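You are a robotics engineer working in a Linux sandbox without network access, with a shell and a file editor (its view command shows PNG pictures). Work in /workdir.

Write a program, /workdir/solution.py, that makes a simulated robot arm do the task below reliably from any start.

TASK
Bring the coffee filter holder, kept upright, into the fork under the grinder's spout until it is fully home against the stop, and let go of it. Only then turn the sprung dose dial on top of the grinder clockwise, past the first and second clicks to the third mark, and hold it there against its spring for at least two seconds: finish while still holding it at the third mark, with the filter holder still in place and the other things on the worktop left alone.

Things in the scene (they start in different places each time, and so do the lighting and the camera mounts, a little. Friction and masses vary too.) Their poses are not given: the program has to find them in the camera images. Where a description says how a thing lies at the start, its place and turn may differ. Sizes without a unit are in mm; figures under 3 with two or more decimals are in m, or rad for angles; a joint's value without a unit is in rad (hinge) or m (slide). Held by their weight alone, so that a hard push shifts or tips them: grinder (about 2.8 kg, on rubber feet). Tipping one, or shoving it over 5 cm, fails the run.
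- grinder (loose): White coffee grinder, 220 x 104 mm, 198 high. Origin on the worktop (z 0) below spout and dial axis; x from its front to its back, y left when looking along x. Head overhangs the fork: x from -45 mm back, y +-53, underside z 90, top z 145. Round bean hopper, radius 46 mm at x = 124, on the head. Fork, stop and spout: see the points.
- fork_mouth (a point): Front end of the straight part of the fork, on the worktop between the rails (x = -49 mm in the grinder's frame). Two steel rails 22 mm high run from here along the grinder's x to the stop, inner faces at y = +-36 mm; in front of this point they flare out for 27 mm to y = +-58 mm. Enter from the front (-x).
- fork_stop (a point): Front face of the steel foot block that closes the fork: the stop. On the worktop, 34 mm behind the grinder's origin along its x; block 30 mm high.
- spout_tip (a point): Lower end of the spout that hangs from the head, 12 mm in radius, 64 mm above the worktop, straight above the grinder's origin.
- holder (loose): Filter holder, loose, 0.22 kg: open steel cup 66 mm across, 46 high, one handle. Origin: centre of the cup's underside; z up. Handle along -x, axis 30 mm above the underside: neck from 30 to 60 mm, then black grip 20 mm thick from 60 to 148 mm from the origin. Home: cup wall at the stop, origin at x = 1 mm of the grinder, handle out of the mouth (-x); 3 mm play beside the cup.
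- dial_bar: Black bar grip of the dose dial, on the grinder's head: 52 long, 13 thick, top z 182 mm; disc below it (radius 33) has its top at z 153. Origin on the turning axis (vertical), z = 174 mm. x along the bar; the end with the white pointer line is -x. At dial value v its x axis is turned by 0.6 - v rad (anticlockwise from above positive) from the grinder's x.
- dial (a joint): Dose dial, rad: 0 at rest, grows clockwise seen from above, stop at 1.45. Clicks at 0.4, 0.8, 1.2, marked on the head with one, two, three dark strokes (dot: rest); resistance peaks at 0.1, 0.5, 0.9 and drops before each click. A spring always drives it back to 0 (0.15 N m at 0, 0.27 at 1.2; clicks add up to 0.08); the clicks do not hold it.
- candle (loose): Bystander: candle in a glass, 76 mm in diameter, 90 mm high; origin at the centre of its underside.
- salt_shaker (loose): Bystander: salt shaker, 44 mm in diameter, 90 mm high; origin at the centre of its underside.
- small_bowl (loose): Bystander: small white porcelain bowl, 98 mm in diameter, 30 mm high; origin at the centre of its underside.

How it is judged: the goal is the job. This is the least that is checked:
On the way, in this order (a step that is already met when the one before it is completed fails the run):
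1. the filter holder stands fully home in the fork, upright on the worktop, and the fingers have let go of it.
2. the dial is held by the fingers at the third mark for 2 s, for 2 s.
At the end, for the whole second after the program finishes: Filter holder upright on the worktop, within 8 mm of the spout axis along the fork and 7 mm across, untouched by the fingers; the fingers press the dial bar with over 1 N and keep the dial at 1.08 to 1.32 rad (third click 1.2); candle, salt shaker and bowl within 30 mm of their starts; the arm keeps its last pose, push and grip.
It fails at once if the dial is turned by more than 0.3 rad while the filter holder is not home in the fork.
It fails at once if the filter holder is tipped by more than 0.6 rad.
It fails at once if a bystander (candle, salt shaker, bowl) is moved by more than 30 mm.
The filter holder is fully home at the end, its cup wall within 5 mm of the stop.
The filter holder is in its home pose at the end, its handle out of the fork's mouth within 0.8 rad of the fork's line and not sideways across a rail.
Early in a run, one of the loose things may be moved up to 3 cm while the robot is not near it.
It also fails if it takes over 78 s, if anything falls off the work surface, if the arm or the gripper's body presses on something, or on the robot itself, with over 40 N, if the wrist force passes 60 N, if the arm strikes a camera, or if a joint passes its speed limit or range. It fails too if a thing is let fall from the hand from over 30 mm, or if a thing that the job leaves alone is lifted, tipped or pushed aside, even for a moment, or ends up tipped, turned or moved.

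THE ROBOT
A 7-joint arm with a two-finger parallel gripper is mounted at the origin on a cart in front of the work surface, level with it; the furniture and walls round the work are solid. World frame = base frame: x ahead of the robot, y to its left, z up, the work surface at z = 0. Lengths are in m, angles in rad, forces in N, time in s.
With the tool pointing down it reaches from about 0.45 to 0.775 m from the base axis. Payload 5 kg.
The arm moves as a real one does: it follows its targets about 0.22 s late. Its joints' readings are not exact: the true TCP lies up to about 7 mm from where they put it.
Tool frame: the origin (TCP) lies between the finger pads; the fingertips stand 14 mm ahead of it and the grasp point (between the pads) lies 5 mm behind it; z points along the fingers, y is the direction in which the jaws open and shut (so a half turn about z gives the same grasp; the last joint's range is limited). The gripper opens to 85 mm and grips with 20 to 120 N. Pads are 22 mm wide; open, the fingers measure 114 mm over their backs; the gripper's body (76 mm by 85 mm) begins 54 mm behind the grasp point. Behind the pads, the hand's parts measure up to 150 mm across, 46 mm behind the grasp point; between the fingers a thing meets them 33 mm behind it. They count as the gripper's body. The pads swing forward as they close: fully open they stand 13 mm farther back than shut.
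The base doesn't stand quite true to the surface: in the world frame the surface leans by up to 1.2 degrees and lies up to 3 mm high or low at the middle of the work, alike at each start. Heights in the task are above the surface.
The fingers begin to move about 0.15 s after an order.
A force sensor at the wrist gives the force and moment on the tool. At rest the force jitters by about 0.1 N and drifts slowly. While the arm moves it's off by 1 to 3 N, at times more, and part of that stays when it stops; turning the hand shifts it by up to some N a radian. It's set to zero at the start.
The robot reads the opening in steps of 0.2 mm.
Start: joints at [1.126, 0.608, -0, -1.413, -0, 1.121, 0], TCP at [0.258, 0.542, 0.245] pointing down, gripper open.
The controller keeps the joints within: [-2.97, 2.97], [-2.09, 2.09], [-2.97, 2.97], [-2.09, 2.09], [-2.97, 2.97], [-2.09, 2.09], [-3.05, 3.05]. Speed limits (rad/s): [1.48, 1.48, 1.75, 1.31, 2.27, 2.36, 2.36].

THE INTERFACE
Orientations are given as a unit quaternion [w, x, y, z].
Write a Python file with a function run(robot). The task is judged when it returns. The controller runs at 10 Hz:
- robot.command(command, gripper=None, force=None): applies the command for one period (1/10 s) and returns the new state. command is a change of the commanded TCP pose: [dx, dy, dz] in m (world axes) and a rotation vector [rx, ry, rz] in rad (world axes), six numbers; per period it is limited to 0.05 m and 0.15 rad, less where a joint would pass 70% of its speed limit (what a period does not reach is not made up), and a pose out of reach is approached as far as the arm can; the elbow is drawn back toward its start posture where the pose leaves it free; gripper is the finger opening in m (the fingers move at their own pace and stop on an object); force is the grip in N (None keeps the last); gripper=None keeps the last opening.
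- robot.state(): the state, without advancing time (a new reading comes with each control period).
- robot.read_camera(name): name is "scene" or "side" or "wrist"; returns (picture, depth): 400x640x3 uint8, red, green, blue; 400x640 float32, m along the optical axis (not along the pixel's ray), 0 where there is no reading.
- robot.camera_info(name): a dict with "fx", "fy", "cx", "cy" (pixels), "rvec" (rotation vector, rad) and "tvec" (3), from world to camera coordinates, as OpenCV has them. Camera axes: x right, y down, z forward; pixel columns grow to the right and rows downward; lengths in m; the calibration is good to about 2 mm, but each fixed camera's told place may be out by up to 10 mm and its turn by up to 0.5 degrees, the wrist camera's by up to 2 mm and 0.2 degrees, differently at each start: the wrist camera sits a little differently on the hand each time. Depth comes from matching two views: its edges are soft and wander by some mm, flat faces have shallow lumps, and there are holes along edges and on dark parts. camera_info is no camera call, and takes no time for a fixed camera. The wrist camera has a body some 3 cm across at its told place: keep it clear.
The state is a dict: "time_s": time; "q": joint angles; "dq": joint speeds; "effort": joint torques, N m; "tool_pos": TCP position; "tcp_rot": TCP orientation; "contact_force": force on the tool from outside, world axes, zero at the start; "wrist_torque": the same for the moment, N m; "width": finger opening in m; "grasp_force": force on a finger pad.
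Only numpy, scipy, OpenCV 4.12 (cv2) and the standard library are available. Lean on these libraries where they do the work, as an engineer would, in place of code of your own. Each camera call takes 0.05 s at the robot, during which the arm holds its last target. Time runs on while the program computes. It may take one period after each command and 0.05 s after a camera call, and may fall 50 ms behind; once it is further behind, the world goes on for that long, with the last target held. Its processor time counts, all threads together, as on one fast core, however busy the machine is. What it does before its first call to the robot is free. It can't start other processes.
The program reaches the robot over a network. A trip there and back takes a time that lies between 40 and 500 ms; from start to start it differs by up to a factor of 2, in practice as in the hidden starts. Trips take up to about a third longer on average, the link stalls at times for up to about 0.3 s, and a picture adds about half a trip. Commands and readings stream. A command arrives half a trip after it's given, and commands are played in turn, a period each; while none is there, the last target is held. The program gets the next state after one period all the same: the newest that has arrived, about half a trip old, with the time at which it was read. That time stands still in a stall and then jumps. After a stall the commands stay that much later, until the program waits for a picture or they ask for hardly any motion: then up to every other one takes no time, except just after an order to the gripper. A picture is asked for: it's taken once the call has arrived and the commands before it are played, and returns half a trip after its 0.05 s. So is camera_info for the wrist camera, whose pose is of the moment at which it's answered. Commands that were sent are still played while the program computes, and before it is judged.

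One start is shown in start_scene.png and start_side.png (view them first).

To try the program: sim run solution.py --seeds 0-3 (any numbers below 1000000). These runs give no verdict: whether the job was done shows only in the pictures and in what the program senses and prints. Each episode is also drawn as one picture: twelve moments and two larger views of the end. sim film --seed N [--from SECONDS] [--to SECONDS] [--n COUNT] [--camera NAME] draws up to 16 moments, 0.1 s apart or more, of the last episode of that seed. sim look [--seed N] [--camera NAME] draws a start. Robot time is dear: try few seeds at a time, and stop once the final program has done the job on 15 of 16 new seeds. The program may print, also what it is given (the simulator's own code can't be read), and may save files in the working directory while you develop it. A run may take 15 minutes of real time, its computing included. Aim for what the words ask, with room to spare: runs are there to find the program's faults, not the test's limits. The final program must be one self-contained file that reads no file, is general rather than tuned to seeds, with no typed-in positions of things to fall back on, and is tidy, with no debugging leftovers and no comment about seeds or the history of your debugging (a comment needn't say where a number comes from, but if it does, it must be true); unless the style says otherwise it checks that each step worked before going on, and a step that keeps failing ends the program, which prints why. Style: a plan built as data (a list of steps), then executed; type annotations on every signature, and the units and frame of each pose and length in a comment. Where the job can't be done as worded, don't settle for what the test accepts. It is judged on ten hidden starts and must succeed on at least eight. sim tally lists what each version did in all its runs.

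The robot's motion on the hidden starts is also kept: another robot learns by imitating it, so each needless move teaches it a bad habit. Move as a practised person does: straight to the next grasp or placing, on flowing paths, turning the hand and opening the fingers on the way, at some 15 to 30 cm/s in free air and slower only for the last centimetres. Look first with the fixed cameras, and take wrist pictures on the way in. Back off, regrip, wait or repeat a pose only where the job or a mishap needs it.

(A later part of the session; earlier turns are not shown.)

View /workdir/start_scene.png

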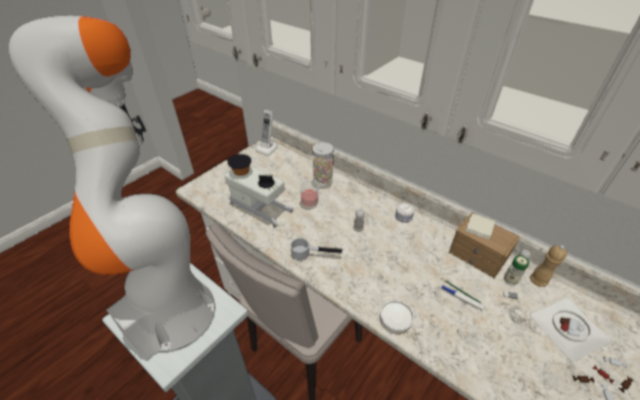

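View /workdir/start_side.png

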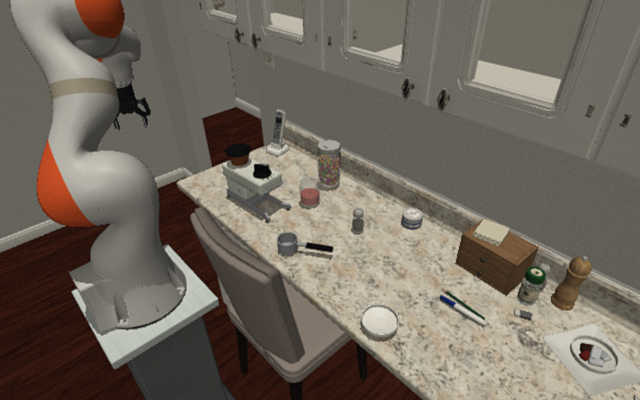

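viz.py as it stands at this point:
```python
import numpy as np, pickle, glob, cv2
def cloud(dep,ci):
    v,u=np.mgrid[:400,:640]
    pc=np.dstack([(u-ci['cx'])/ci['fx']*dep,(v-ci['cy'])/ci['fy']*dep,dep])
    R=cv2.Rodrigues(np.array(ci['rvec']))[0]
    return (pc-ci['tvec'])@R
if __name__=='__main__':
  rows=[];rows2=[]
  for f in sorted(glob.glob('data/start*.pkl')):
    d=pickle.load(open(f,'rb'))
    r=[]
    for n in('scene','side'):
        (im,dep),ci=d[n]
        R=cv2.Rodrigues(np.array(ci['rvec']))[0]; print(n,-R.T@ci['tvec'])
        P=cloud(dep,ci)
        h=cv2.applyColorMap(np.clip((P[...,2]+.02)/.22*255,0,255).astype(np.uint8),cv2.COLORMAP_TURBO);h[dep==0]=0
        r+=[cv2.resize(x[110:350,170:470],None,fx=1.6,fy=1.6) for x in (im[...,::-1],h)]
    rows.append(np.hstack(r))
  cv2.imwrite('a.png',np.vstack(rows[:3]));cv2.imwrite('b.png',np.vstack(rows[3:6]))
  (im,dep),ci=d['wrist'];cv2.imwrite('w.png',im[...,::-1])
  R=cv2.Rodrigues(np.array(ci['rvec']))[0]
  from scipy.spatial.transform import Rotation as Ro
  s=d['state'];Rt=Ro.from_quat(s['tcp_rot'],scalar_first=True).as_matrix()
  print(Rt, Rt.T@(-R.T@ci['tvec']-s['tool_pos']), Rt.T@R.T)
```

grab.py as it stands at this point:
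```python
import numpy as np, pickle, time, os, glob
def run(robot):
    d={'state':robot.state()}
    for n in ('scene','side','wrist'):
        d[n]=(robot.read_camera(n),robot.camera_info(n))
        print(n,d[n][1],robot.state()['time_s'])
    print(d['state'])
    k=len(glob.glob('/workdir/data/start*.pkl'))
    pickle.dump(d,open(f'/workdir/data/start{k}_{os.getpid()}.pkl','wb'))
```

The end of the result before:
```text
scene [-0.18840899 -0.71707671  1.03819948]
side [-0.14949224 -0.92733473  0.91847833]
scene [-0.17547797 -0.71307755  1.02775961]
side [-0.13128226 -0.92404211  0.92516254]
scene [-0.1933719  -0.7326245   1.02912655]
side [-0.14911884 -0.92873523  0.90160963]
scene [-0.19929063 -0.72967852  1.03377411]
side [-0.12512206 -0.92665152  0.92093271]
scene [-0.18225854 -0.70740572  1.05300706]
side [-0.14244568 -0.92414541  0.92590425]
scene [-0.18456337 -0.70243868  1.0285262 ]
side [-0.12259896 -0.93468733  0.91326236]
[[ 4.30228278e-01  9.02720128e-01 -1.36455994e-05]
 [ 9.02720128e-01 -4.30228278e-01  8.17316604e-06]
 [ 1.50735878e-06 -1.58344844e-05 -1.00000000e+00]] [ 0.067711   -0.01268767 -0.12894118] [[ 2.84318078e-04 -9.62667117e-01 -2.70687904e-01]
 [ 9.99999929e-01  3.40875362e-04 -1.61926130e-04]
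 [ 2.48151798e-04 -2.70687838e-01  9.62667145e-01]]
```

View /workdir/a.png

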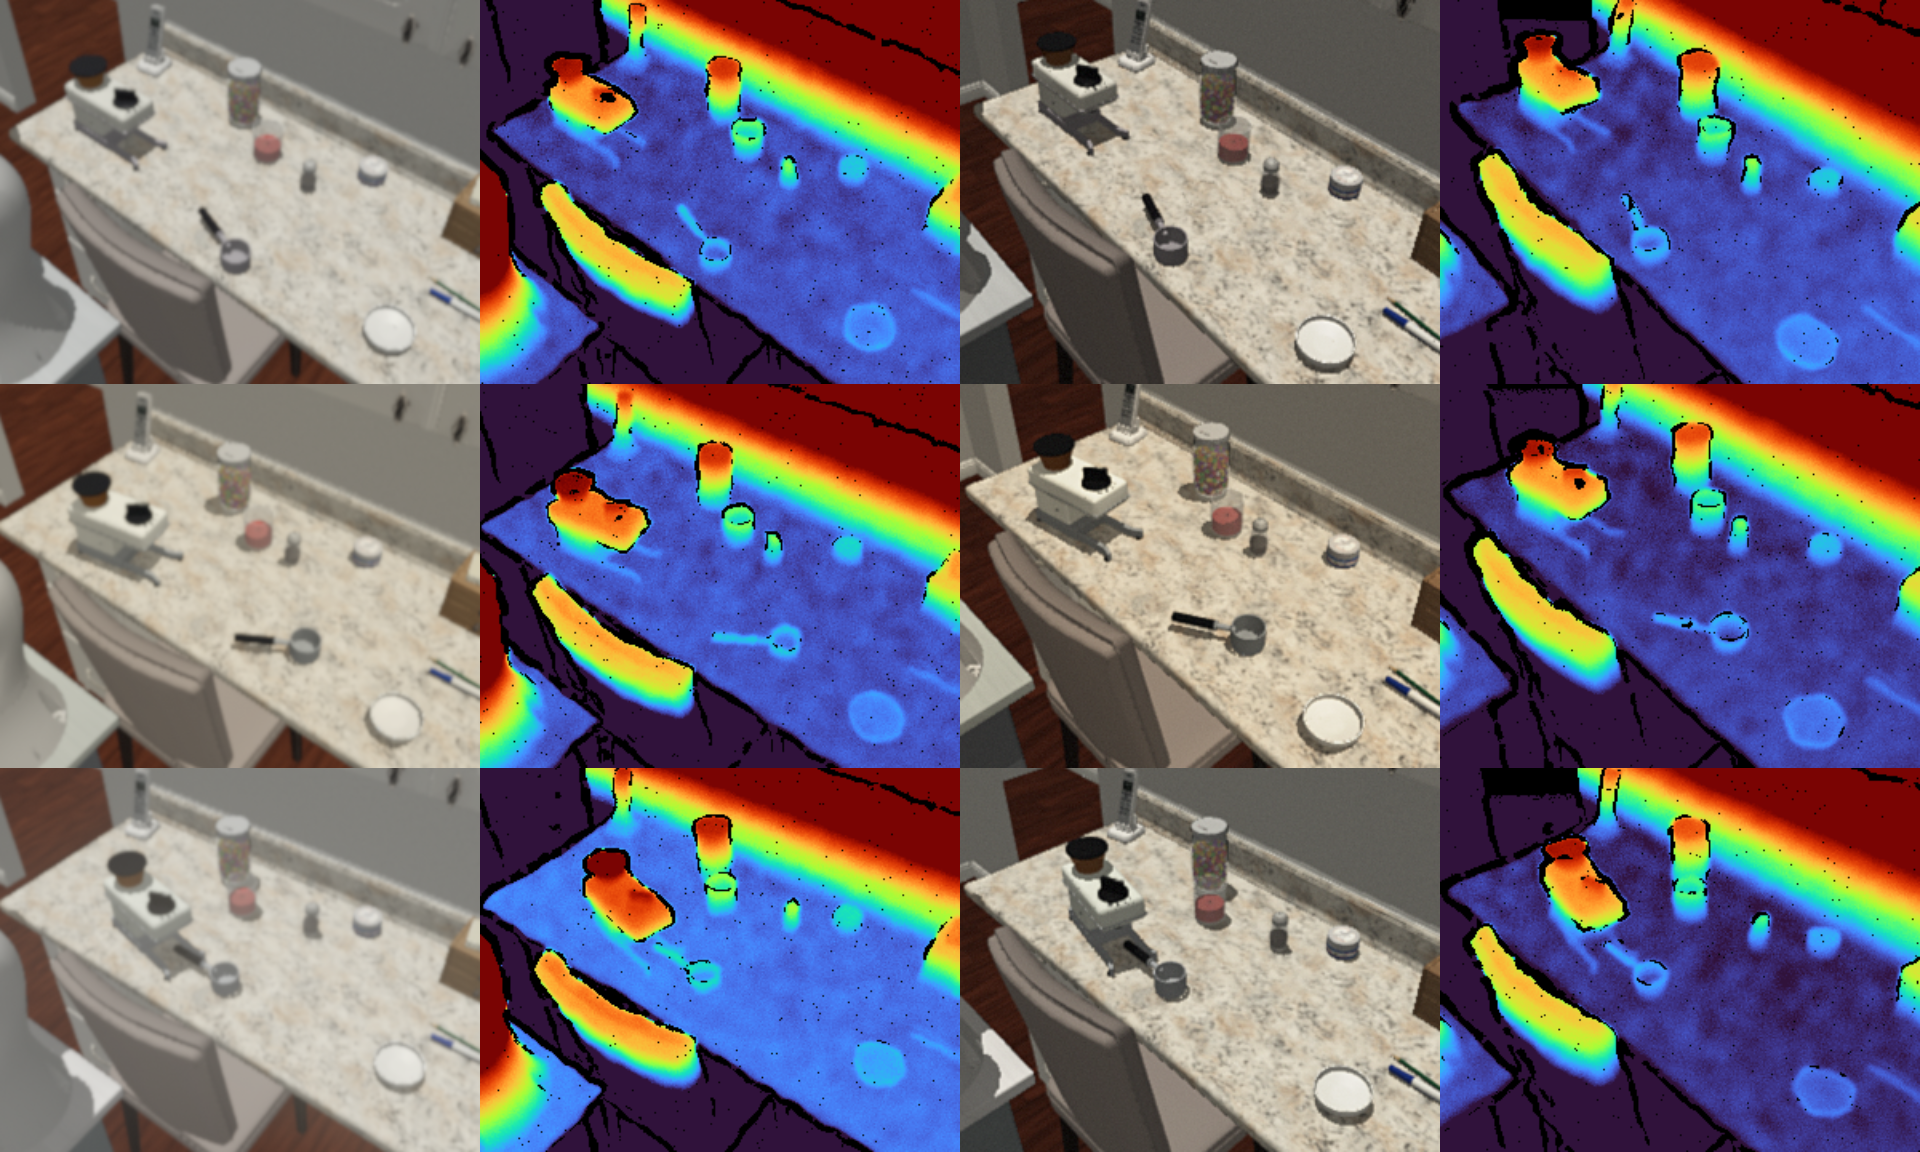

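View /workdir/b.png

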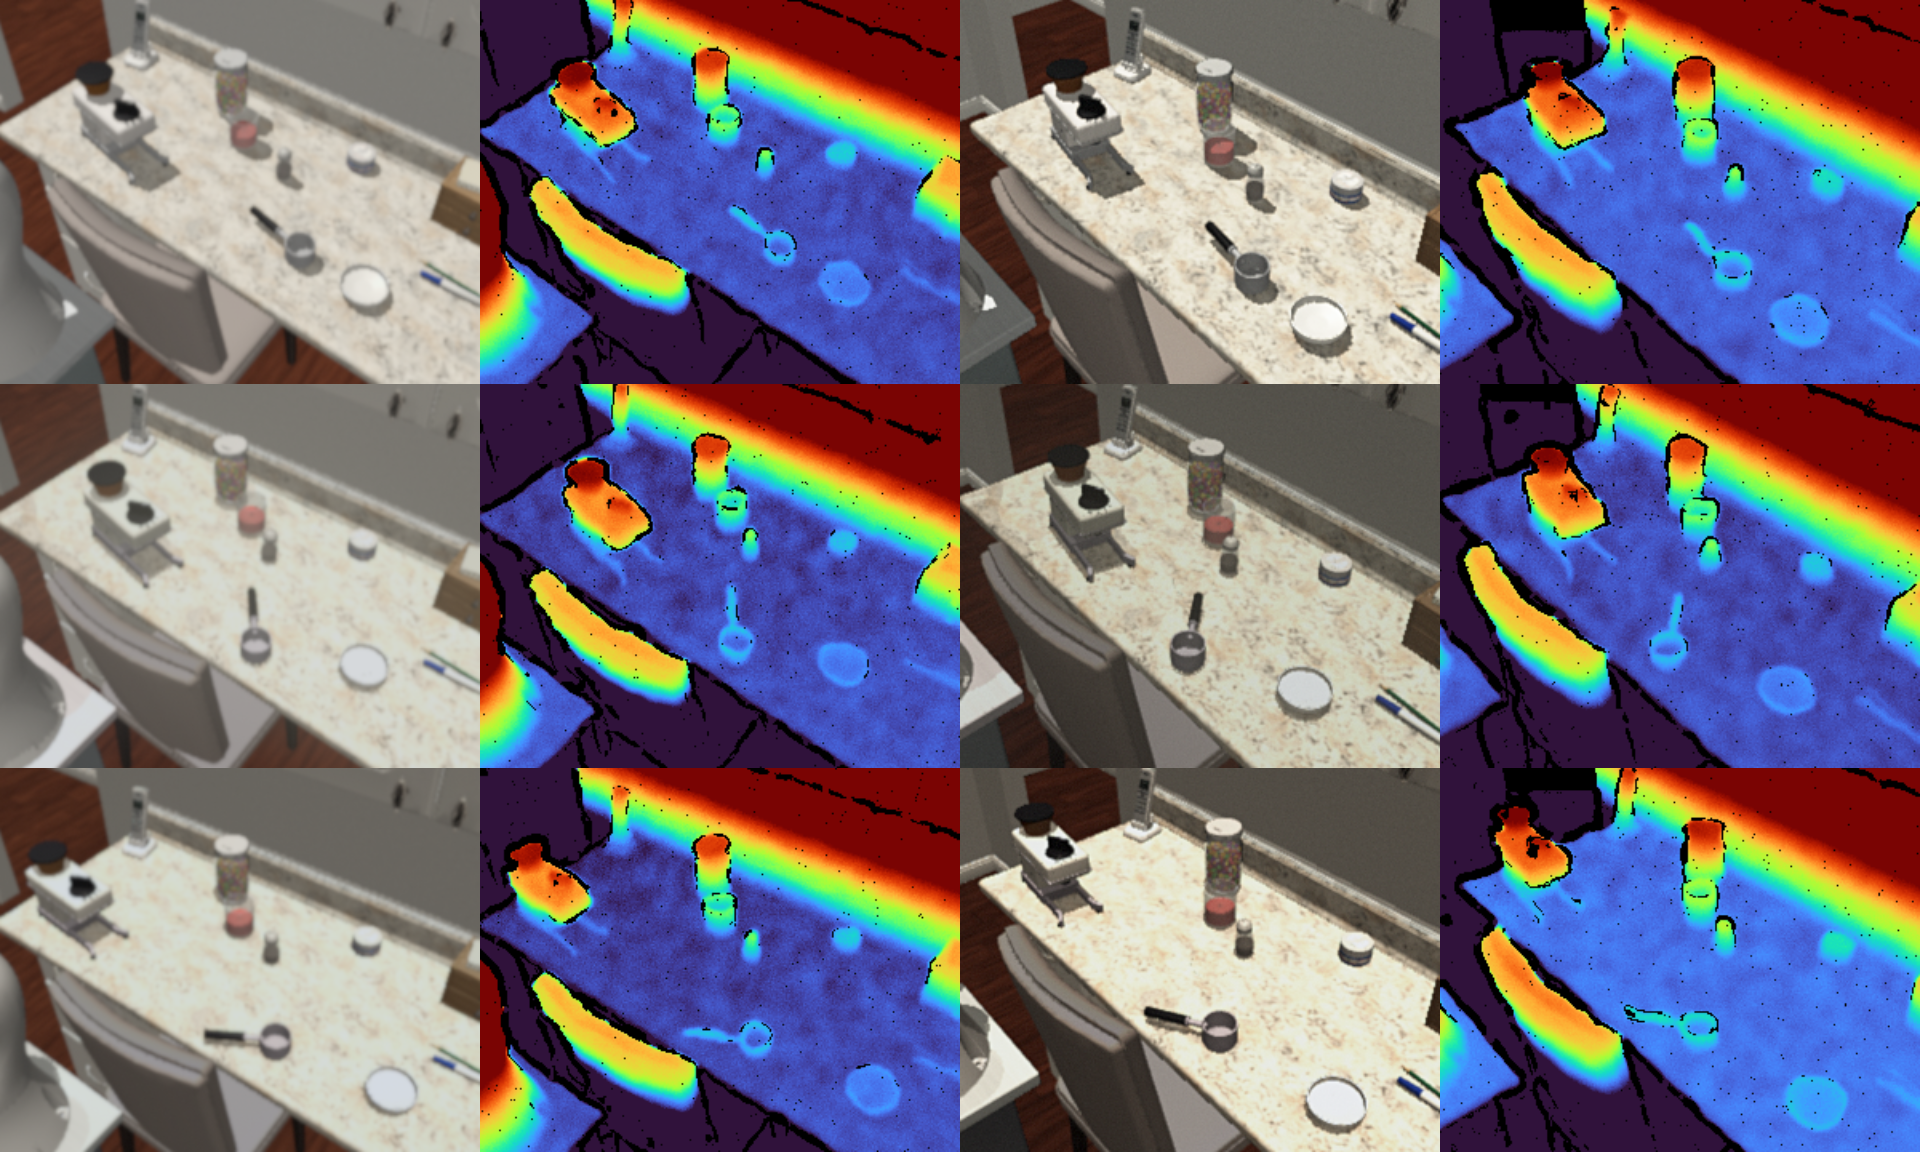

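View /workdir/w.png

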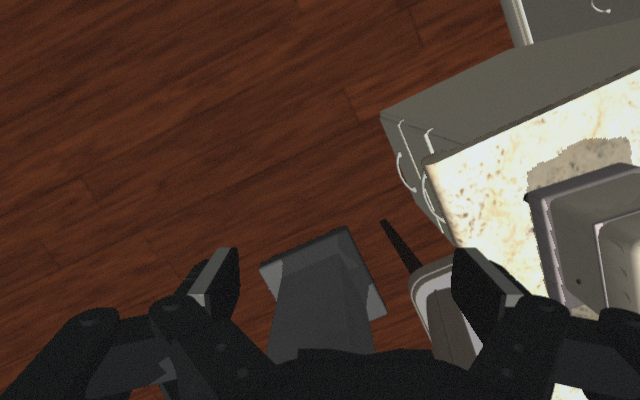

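```bash
cd /workdir; cat > top.py <<'E'
from viz import *
rows=[]
for f in sorted(glob.glob('data/start*.pkl')):
    d=pickle.load(open(f,'rb'))
    S=700
    img=np.zeros((int(.7*S),int(1.2*S),3),np.uint8)
    for n in('scene','side'):
        (im,dep),ci=d[n]
        P=cloud(dep,ci)[dep>0];C=im[dep>0][:,::-1]
        m=(P[:,2]>-.03)&(P[:,2]<.3);P=P[m];C=C[m]
        o=np.argsort(P[:,2]);P=P[o];C=C[o]
        col=cv2.applyColorMap(np.clip((P[:,2]+.02)/.22*255,0,255).astype(np.uint8)[:,None],cv2.COLORMAP_TURBO)[:,0]
        r=((1.0-P[:,0])*S).astype(int);c=((.6-P[:,1])*S).astype(int)
        m=(r>=0)&(r<img.shape[0]-1)&(c>=0)&(c<img.shape[1]-1)
        if n=='side': m&=P[:,2]>.015
        for a in(0,1):
          for b in(0,1): img[r[m]+a,c[m]+b]=col[m]
    for x in np.arange(.3,1,.1): cv2.line(img,(0,int((1-x)*S)),(2000,int((1-x)*S)),(90,90,90));cv2.putText(img,f'{x:.1f}',(0,int((1-x)*S)),0,.4,(255,255,255))
    for y in np.arange(-.5,.6,.1): cv2.line(img,(int((.6-y)*S),0),(int((.6-y)*S),2000),(90,90,90));cv2.putText(img,f'{y:.1f}',(int((.6-y)*S),12),0,.4,(255,255,255))
    rows.append(img)
cv2.imwrite('a.png',np.vstack([np.hstack(rows[i:i+2]) for i in(0,2,4)]))
E
python3 top.py
```

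View /workdir/a.png

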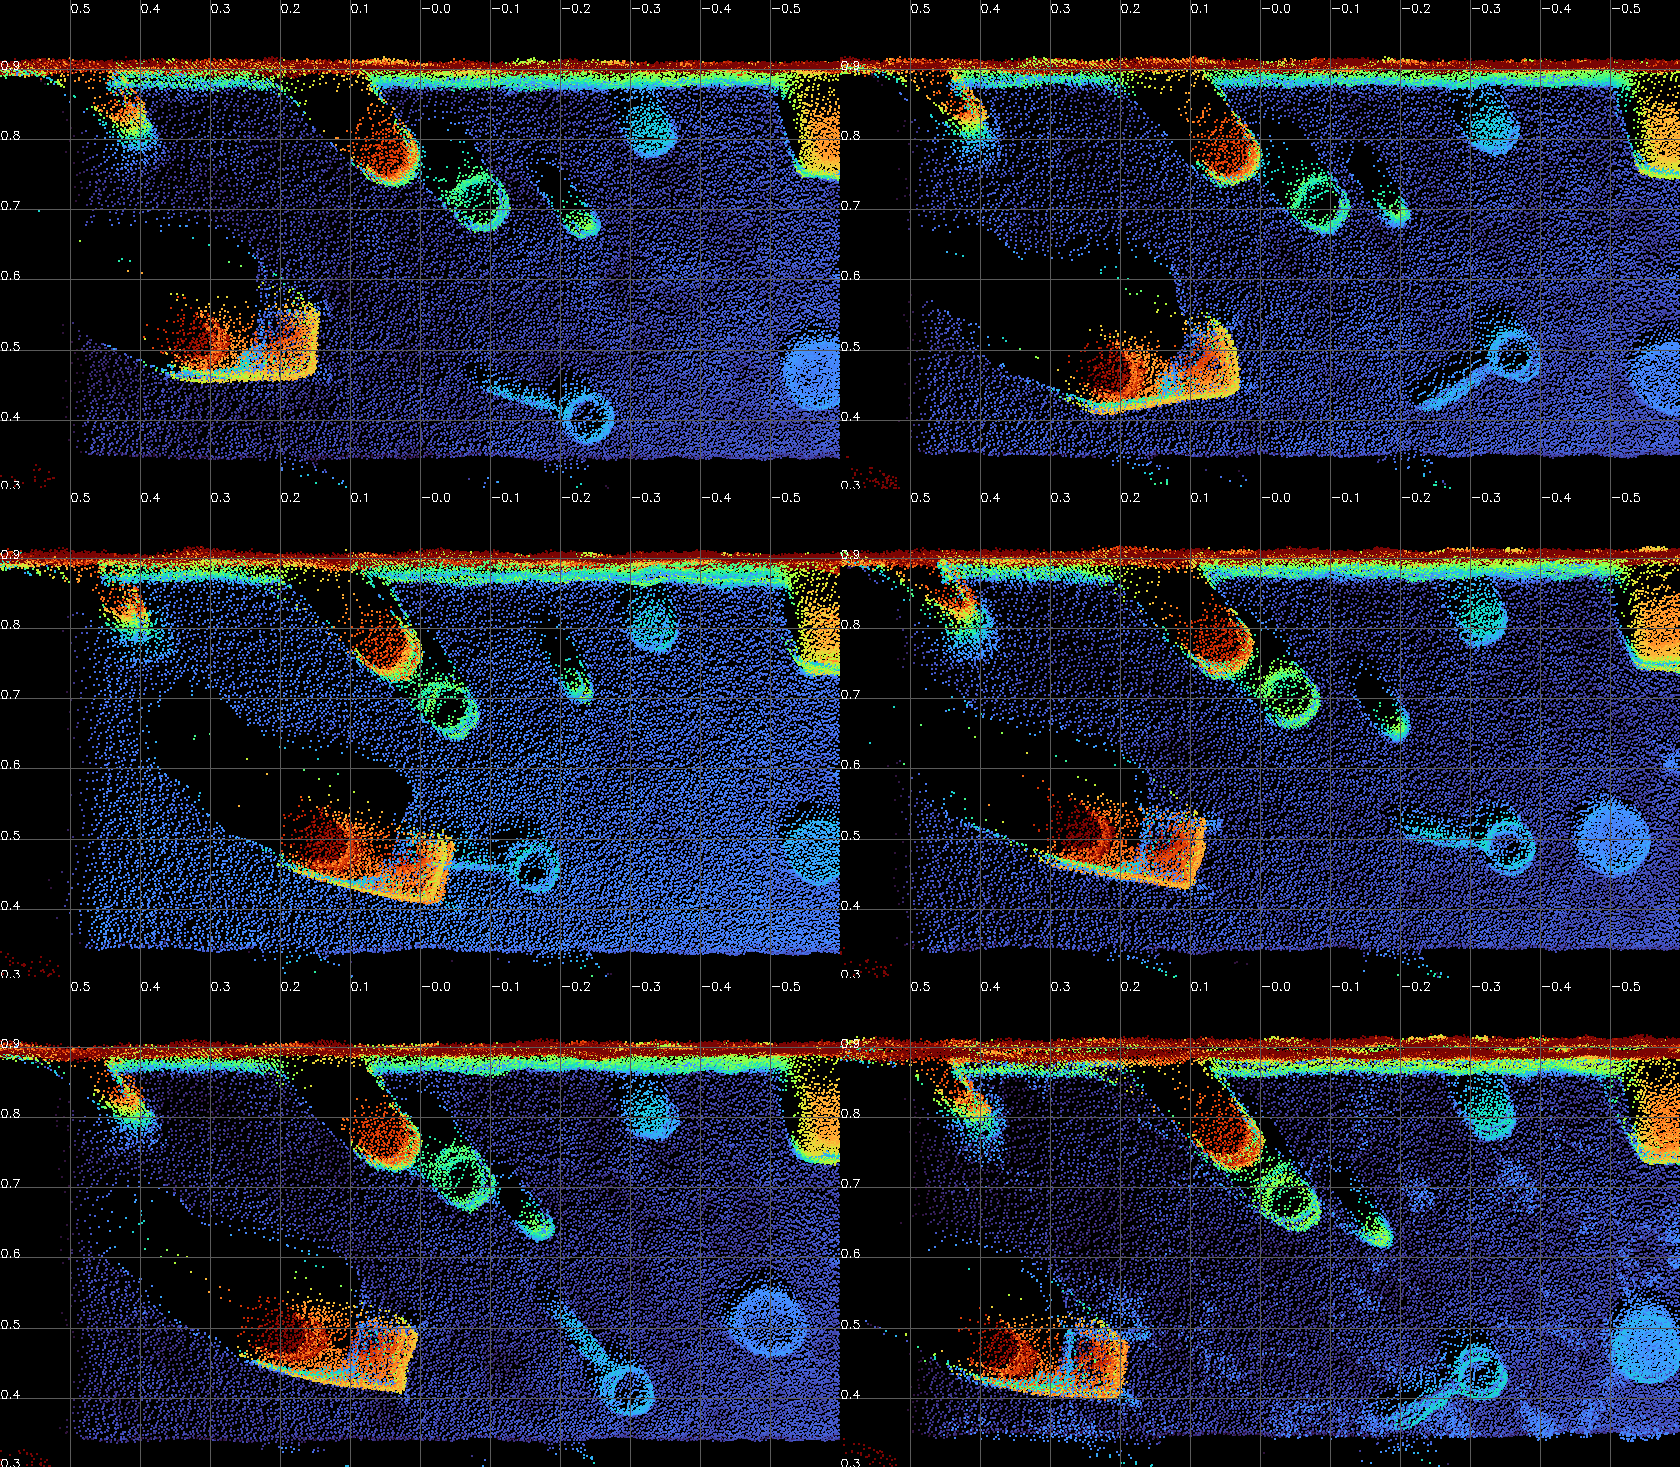

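```bash
cd /workdir; cat > grab.py <<'E'
import numpy as np, pickle, time, os, glob
def run(robot):
    d={'state':robot.state()}
    for n in ('scene','side'):
        d[n]=(robot.read_camera(n),robot.camera_info(n))
    key=f"{abs(d['scene'][1]['tvec'][1])*1e6:.0f}"
    print(key)
    pickle.dump(d,open(f'/workdir/data/start_{key}.pkl','wb'))
E
sim run grab.py --seeds 6-35 > g.log; python3 - <<'E'
import re,os,glob
t=open('/workdir/g.log').read()
for s,k in re.findall(r'seed (\d+):.*?printed:\s+(\d+)',t,re.S): os.rename(f'/workdir/data/start_{k}.pkl',f'/workdir/data/s{int(s):03d}.pkl')
for i,f in enumerate(sorted(glob.glob('/workdir/data/start*'))): os.rename(f,f'/workdir/data/s{i:03d}.pkl')
E
cat > top.py <<'E'
from viz import *
rows=[]
for f in sorted(glob.glob('data/s0*.pkl')):
    d=pickle.load(open(f,'rb'))
    S=330
    img=np.zeros((int(.7*S),int(1.15*S),3),np.uint8)
    for n in('scene','side'):
        (im,dep),ci=d[n]
        P=cloud(dep,ci)[dep>0];C=im[dep>0][:,::-1]
        m=(P[:,2]>-.03)&(P[:,2]<.3);P=P[m];C=C[m]
        o=np.argsort(P[:,2]);P=P[o];C=C[o]
        col=cv2.applyColorMap(np.clip((P[:,2]+.02)/.22*255,0,255).astype(np.uint8)[:,None],cv2.COLORMAP_TURBO)[:,0]
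        r=((.88-P[:,0])*S).astype(int);c=((.5-P[:,1])*S).astype(int)
        m=(r>=0)&(r<img.shape[0]-1)&(c>=0)&(c<img.shape[1]-1)
        if n=='side': m&=P[:,2]>.025
        img[r[m],c[m]]=col[m]
    cv2.putText(img,f[-7:-4],(0,20),0,.6,(255,255,255))
    rows.append(img)
rows+=[rows[0]*0]*4
cv2.imwrite('a.png',np.vstack([np.hstack(rows[i:i+5]) for i in range(0,40,5)]))
E
python3 top.py
```

View /workdir/a.png

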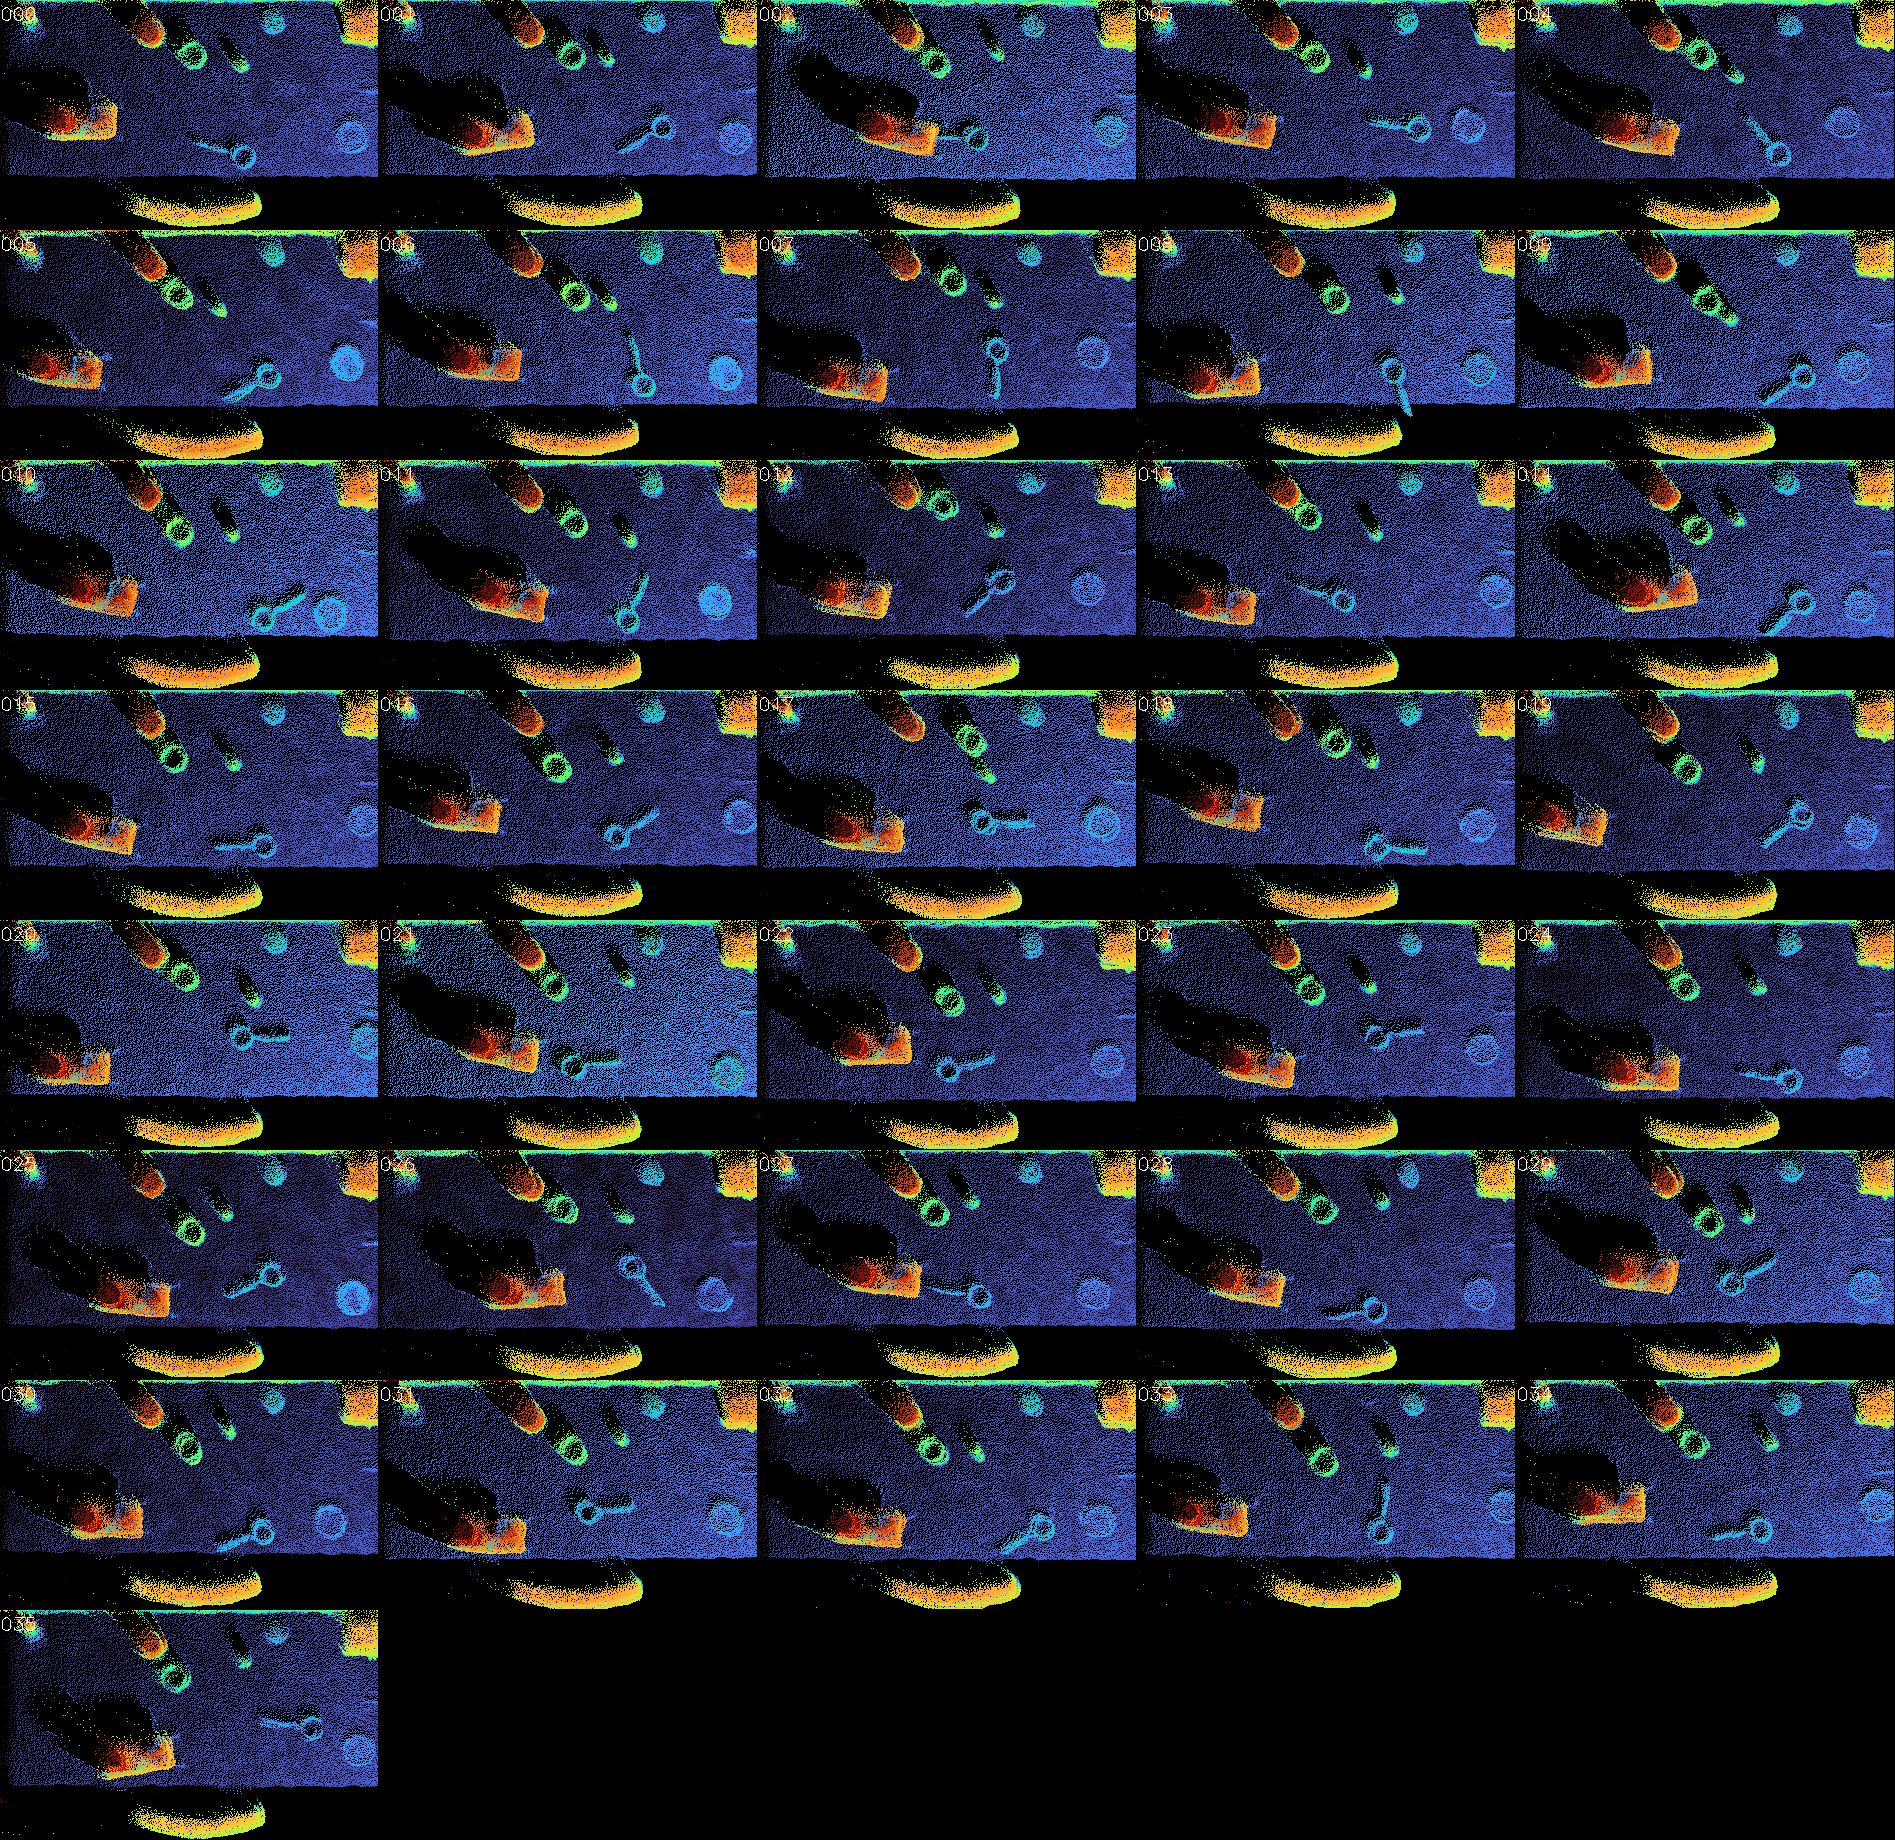

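```bash
cd /workdir; cat > z.py <<'E'
from viz import *
rows=[]
for s in (2,27,21,8):
    d=pickle.load(open(f'data/s{s:03d}.pkl','rb'))
    rows.append(np.hstack([cv2.resize(d[n][0][0][140:300,190:370,::-1],None,fx=5,fy=5,interpolation=cv2.INTER_CUBIC) for n in('scene','side')]))
cv2.imwrite('a.png',cv2.resize(np.hstack([np.vstack(rows[:2]),np.vstack(rows[2:])]),None,fx=.55,fy=.55,interpolation=cv2.INTER_AREA))
for s in range(10):
    d=pickle.load(open(f'data/s{s:03d}.pkl','rb'))
    for n in('scene','side'):
        (im,dep),ci=d[n];P=cloud(dep,ci)[dep>0]
        P=P[(abs(P[:,2])<.04)&(P[:,0]>.37)&(P[:,0]<.8)&(abs(P[:,1])<.5)]
        A=np.c_[P[:,0]-.55,P[:,1],np.ones(len(P))];m=np.ones(len(P),bool)
        for t in(.02,.01,.006,.006): c=np.linalg.lstsq(A[m],P[m,2],rcond=None)[0];r=P[:,2]-A@c;m=abs(r)<t
        print(s,n,np.degrees(c[:2]).round(2),round(c[2]*1e3,1),round(r[m].std()*1e3,1))
E
python3 z.py
```

View /workdir/a.png

```text
0 scene [-0.05 -0.43] -3.4 2.8
0 side [-0.19 -0.66] -6.5 2.7
1 scene [-0.36  0.05] 0.7 2.7
1 side [-0.71 -0.41] -9.6 2.6
2 scene [-0.68  0.18] 12.5 2.7
2 side [-0.75  0.05] -11.4 2.6
3 scene [-0.19  0.17] -0.2 2.7
3 side [-0.01  0.01] 4.4 2.6
4 scene [-0.37 -0.22] -4.2 2.8
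4 side [-0.59 -0.02] -1.9 2.8
5 scene [-0.41 -0.42] -5.8 2.8
5 side [-0.38 -0.09] 10.1 2.7
6 scene [-0.33 -0.13] 3.2 2.8
6 side [-0.12 -0.24] 6.9 2.7
7 scene [-0.55 -0.11] -2.4 2.8
7 side [-0.35 -0.26] 0.1 2.7
8 scene [-0.19 -0.53] 5.2 2.8
8 side [-0.53 -0.54] -10.1 2.7
9 scene [-0.15  0.08] 7.8 2.8
9 side [-0.57  0.23] -5.3 2.6
```

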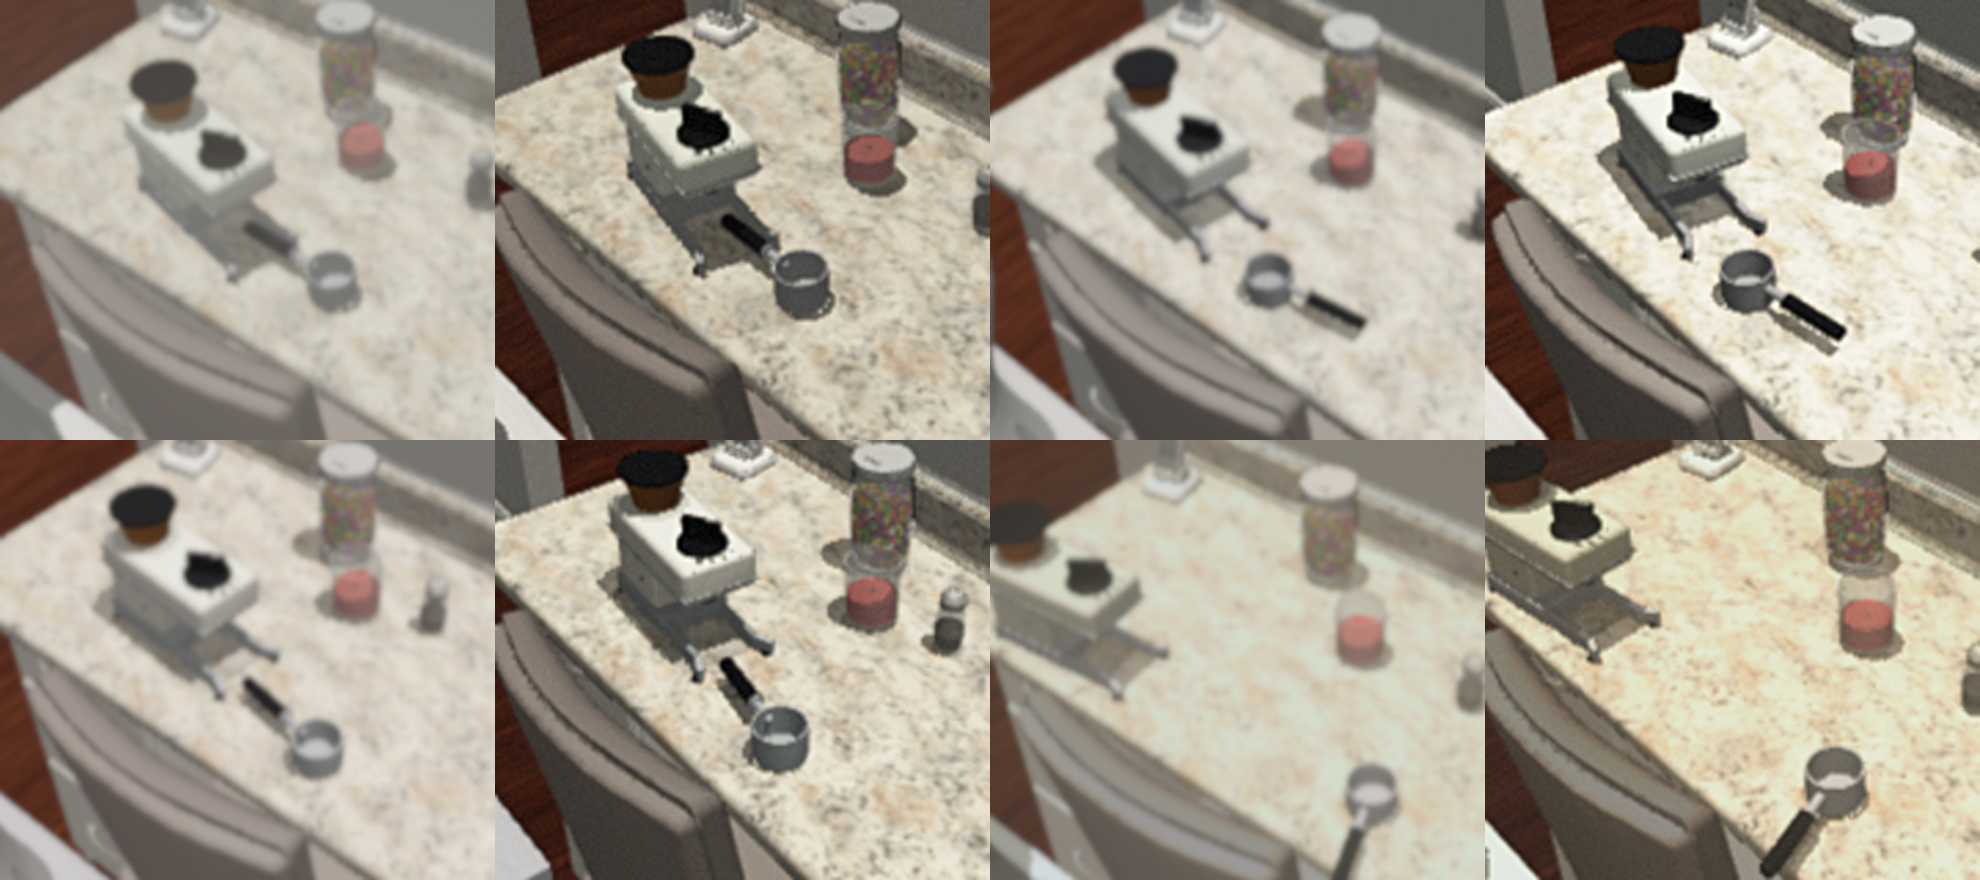

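```bash
cd /workdir; cat > coarse.py <<'E'
import numpy as np, cv2, pickle, glob, time
from scipy.optimize import least_squares
from viz import cloud
CELL=.005; LO=np.array([.15,-.75]); SH=(150,270)
def flat(view):
    (im,dep),ci=view
    P=cloud(dep,ci); g=cv2.cvtColor(im,cv2.COLOR_RGB2GRAY)
    m=(dep>0)&(P[...,0]>LO[0])&(P[...,0]<LO[0]+SH[0]*CELL)&(P[...,1]>LO[1])&(P[...,1]<LO[1]+SH[1]*CELL)&(P[...,2]>-.04)&(P[...,2]<.3)
    P=P[m];g=g[m]
    A=np.c_[P[:,:2],np.ones(len(P))];r=P[:,2]
    for t in(.03,.015,.008,.006): m=abs(r)<t;c=np.linalg.lstsq(A[m],P[m,2],rcond=None)[0];r=P[:,2]-A@c
    # slide along the sight line
    P[:,2]=r
    return P,g/np.median(g[m])
def grid(P,val):
    G=np.zeros(SH,np.float32);ij=((P[:,:2]-LO)/CELL).astype(int);np.maximum.at(G,(ij[:,0],ij[:,1]),val);return G
def box(p,lo,hi):
    q=np.maximum(np.array(lo)-p,p-np.array(hi));return np.linalg.norm(np.maximum(q,0),axis=-1)+np.minimum(q.max(-1),0)
def search(maps,tmpl,half):
    n=int(half/CELL);u,v=np.mgrid[-n:n+1,-n:n+1]*CELL;best=(-1e9,)
    maps=[np.pad(m,n) for m in maps]
    for yaw in np.arange(0,2*np.pi,np.pi/18):
        c,s=np.cos(yaw),np.sin(yaw)
        S=sum(cv2.matchTemplate(m,t.astype(np.float32),cv2.TM_CCORR) for m,t in zip(maps,tmpl(c*u+s*v,-s*u+c*v)))
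        _,top,_,(j,i)=cv2.minMaxLoc(S)
        if top>best[0]: best=(top,*(LO+(np.array([i,j])+.5)*CELL),yaw)
    return best
def unit(m): return m/m.sum()
def gt(x,y):
    x=x+.065
    head=(x>-.045)&(x<.175)&(abs(y)<.053);rim=(x>-.085)&(x<.215)&(abs(y)<.1)&~((x>-.06)&(x<.19)&(abs(y)<.068))
    hop=np.hypot(x-.124,y)<.046;dial=np.hypot(x,y)<.033
    return [unit(head)-unit(rim),unit(hop)-unit(head&(x<.06)),(unit(hop)+unit(dial))/2-unit(head&~hop&~dial)]
def ht(x,y):
    x=x-.055
    r=np.hypot(x,y);ring=abs(r-.032)<.006;grip=(x<-.06)&(x>-.148)&(abs(y)<.01)
    out=((r>.048)&(r<.06)&(abs(y)>.02)|(abs(abs(y)-.03)<.008)&(x<-.05)&(x>-.148))
    return [(unit(ring)+unit(grip))/2-unit(out),unit(grip)/2]
def find(d):
    fl=[flat(d[n]) for n in('scene','side')];P=np.vstack([f[0] for f in fl]);g=np.concatenate([f[1] for f in fl]);z=P[:,2]
    G=search([grid(P,(z>.125)&(z<.215)),grid(P,(z>.18)&(z<.215)),grid(P,(z>.14)&(z<.215)&(g<.45))],gt,.16)
    mid=(z>.025)&(z<.06)
    H=search([grid(P,mid),grid(P,mid&(g<.4))],ht,.125)
    G=(G[0],G[1]-.065*np.cos(G[3]),G[2]-.065*np.sin(G[3]),G[3]);H=(H[0],H[1]+.055*np.cos(H[3]),H[2]+.055*np.sin(H[3]),H[3])
    return G,H,grid(P,z)
if __name__=='__main__':
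  T=[];out=[]
  for f in sorted(glob.glob('data/s0*.pkl')):
    t=time.process_time();G,H,M=find(pickle.load(open(f,'rb')));print(f,np.round(G,3),np.round(H,3),round(time.process_time()-t,2));out.append((G,H))
    im=cv2.applyColorMap(np.clip(M/.2*255,0,255).astype(np.uint8),cv2.COLORMAP_TURBO)
    for o,L in((G,.124),(H,-.148)):
        a=((np.array(o[1:3])-LO)/CELL)[::-1];b=a+L/CELL*np.array([np.sin(o[3]),np.cos(o[3])]);cv2.circle(im,a.astype(int),2,(255,255,255),-1);cv2.line(im,a.astype(int),b.astype(int),(255,255,255))
    T.append(im[::-1,::-1])
  pickle.dump(out,open('data/coarse.pkl','wb'))
  cv2.imwrite('a.png',np.vstack([np.hstack(T[i:i+6]) for i in range(0,36,6)]))
E
OMP_NUM_THREADS=1 OPENBLAS_NUM_THREADS=1 python3 coarse.py
```

View /workdir/a.png

```text
data/s000.pkl [2.045 0.512 0.193 1.571] [ 1.211  0.404 -0.234  4.363] 0.2
data/s001.pkl [2.102 0.484 0.083 1.745] [ 1.321  0.495 -0.365  5.236] 0.19
data/s002.pkl [2.272 0.466 0.008 1.396] [ 1.198  0.462 -0.158  4.712] 0.2
data/s003.pkl [2.124 0.486 0.133 1.396] [ 1.239  0.488 -0.352  4.538] 0.2
data/s004.pkl [2.186 0.466 0.063 1.396] [ 1.259  0.41  -0.298  3.84 ] 0.2
data/s005.pkl [1.952 0.446 0.238 1.396] [ 1.252  0.435 -0.315  5.236] 0.2
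data/s006.pkl [2.184 0.478 0.118 1.571] [ 1.183  0.408 -0.297  3.316] 0.19
data/s007.pkl [1.944 0.416 0.153 1.396] [ 1.324  0.518 -0.228  0.   ] 0.2
data/s008.pkl [2.059 0.422 0.173 1.571] [ 1.32   0.454 -0.279  0.349] 0.19
data/s009.pkl [2.109 0.458 0.128 1.571] [ 1.183  0.443 -0.37   5.411] 0.2
data/s010.pkl [2.069 0.466 0.133 1.396] [ 1.275  0.395 -0.295  2.094] 0.19
data/s011.pkl [2.253 0.451 0.038 1.396] [ 1.141  0.391 -0.259  2.793] 0.2
data/s012.pkl [1.991 0.456 0.153 1.396] [ 1.105  0.515 -0.233  5.585] 0.2
data/s013.pkl [2.036 0.431 0.188 1.396] [ 1.096  0.449 -0.124  4.363] 0.19
data/s014.pkl [2.317 0.494 0.008 1.745] [ 1.245  0.455 -0.363  5.585] 0.2
data/s015.pkl [2.127 0.436 0.138 1.396] [ 1.127  0.402 -0.297  4.712] 0.19
data/s016.pkl [2.019 0.507 0.183 1.571] [ 1.299  0.435 -0.22   2.094] 0.19
data/s017.pkl [2.095 0.436 0.108 1.396] [ 1.201  0.473 -0.187  1.571] 0.2
data/s018.pkl [1.876 0.511 0.173 1.396] [ 1.23   0.397 -0.222  1.571] 0.19
data/s019.pkl [1.862 0.466 0.273 1.396] [ 1.275  0.503 -0.365  5.411] 0.19
data/s020.pkl [1.93  0.432 0.213 1.571] [ 1.258  0.522 -0.232  1.571] 0.19
data/s021.pkl [2.159 0.476 0.068 1.396] [ 1.185  0.442 -0.087  1.571] 0.2
data/s022.pkl [2.168 0.493 0.082 1.571] [ 1.089  0.419 -0.076  1.92 ] 0.19
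data/s023.pkl [2.121 0.426 0.068 1.396] [ 1.166  0.523 -0.228  1.745] 0.19
data/s024.pkl [2.273 0.418 0.053 1.571] [ 1.252  0.393 -0.332  4.538] 0.2
data/s025.pkl [2.119 0.421 0.033 1.396] [ 1.164  0.505 -0.325  5.236] 0.19
data/s026.pkl [ 2.368  0.452 -0.008  1.571] [ 1.303  0.525 -0.262  0.698] 0.2
data/s027.pkl [2.135 0.481 0.058 1.396] [ 1.099  0.433 -0.172  4.538] 0.19
data/s028.pkl [2.219 0.461 0.103 1.396] [ 1.131  0.397 -0.222  4.887] 0.19
data/s029.pkl [2.167 0.501 0.058 1.396] [ 1.13   0.47  -0.155  2.094] 0.19
data/s030.pkl [2.238 0.452 0.112 1.571] [ 1.352  0.416 -0.299  5.061] 0.18
data/s031.pkl [2.095 0.408 0.107 1.571] [ 1.149  0.488 -0.132  1.571] 0.2
data/s032.pkl [2.126 0.432 0.107 1.571] [ 1.336  0.435 -0.36   5.236] 0.19
data/s033.pkl [1.967 0.456 0.213 1.396] [ 1.127  0.418 -0.233  2.967] 0.2
data/s034.pkl [2.071 0.502 0.158 1.571] [ 1.17   0.427 -0.242  4.887] 0.2
data/s035.pkl [2.142 0.449 0.023 1.745] [ 1.238  0.518 -0.432  4.538] 0.19
```

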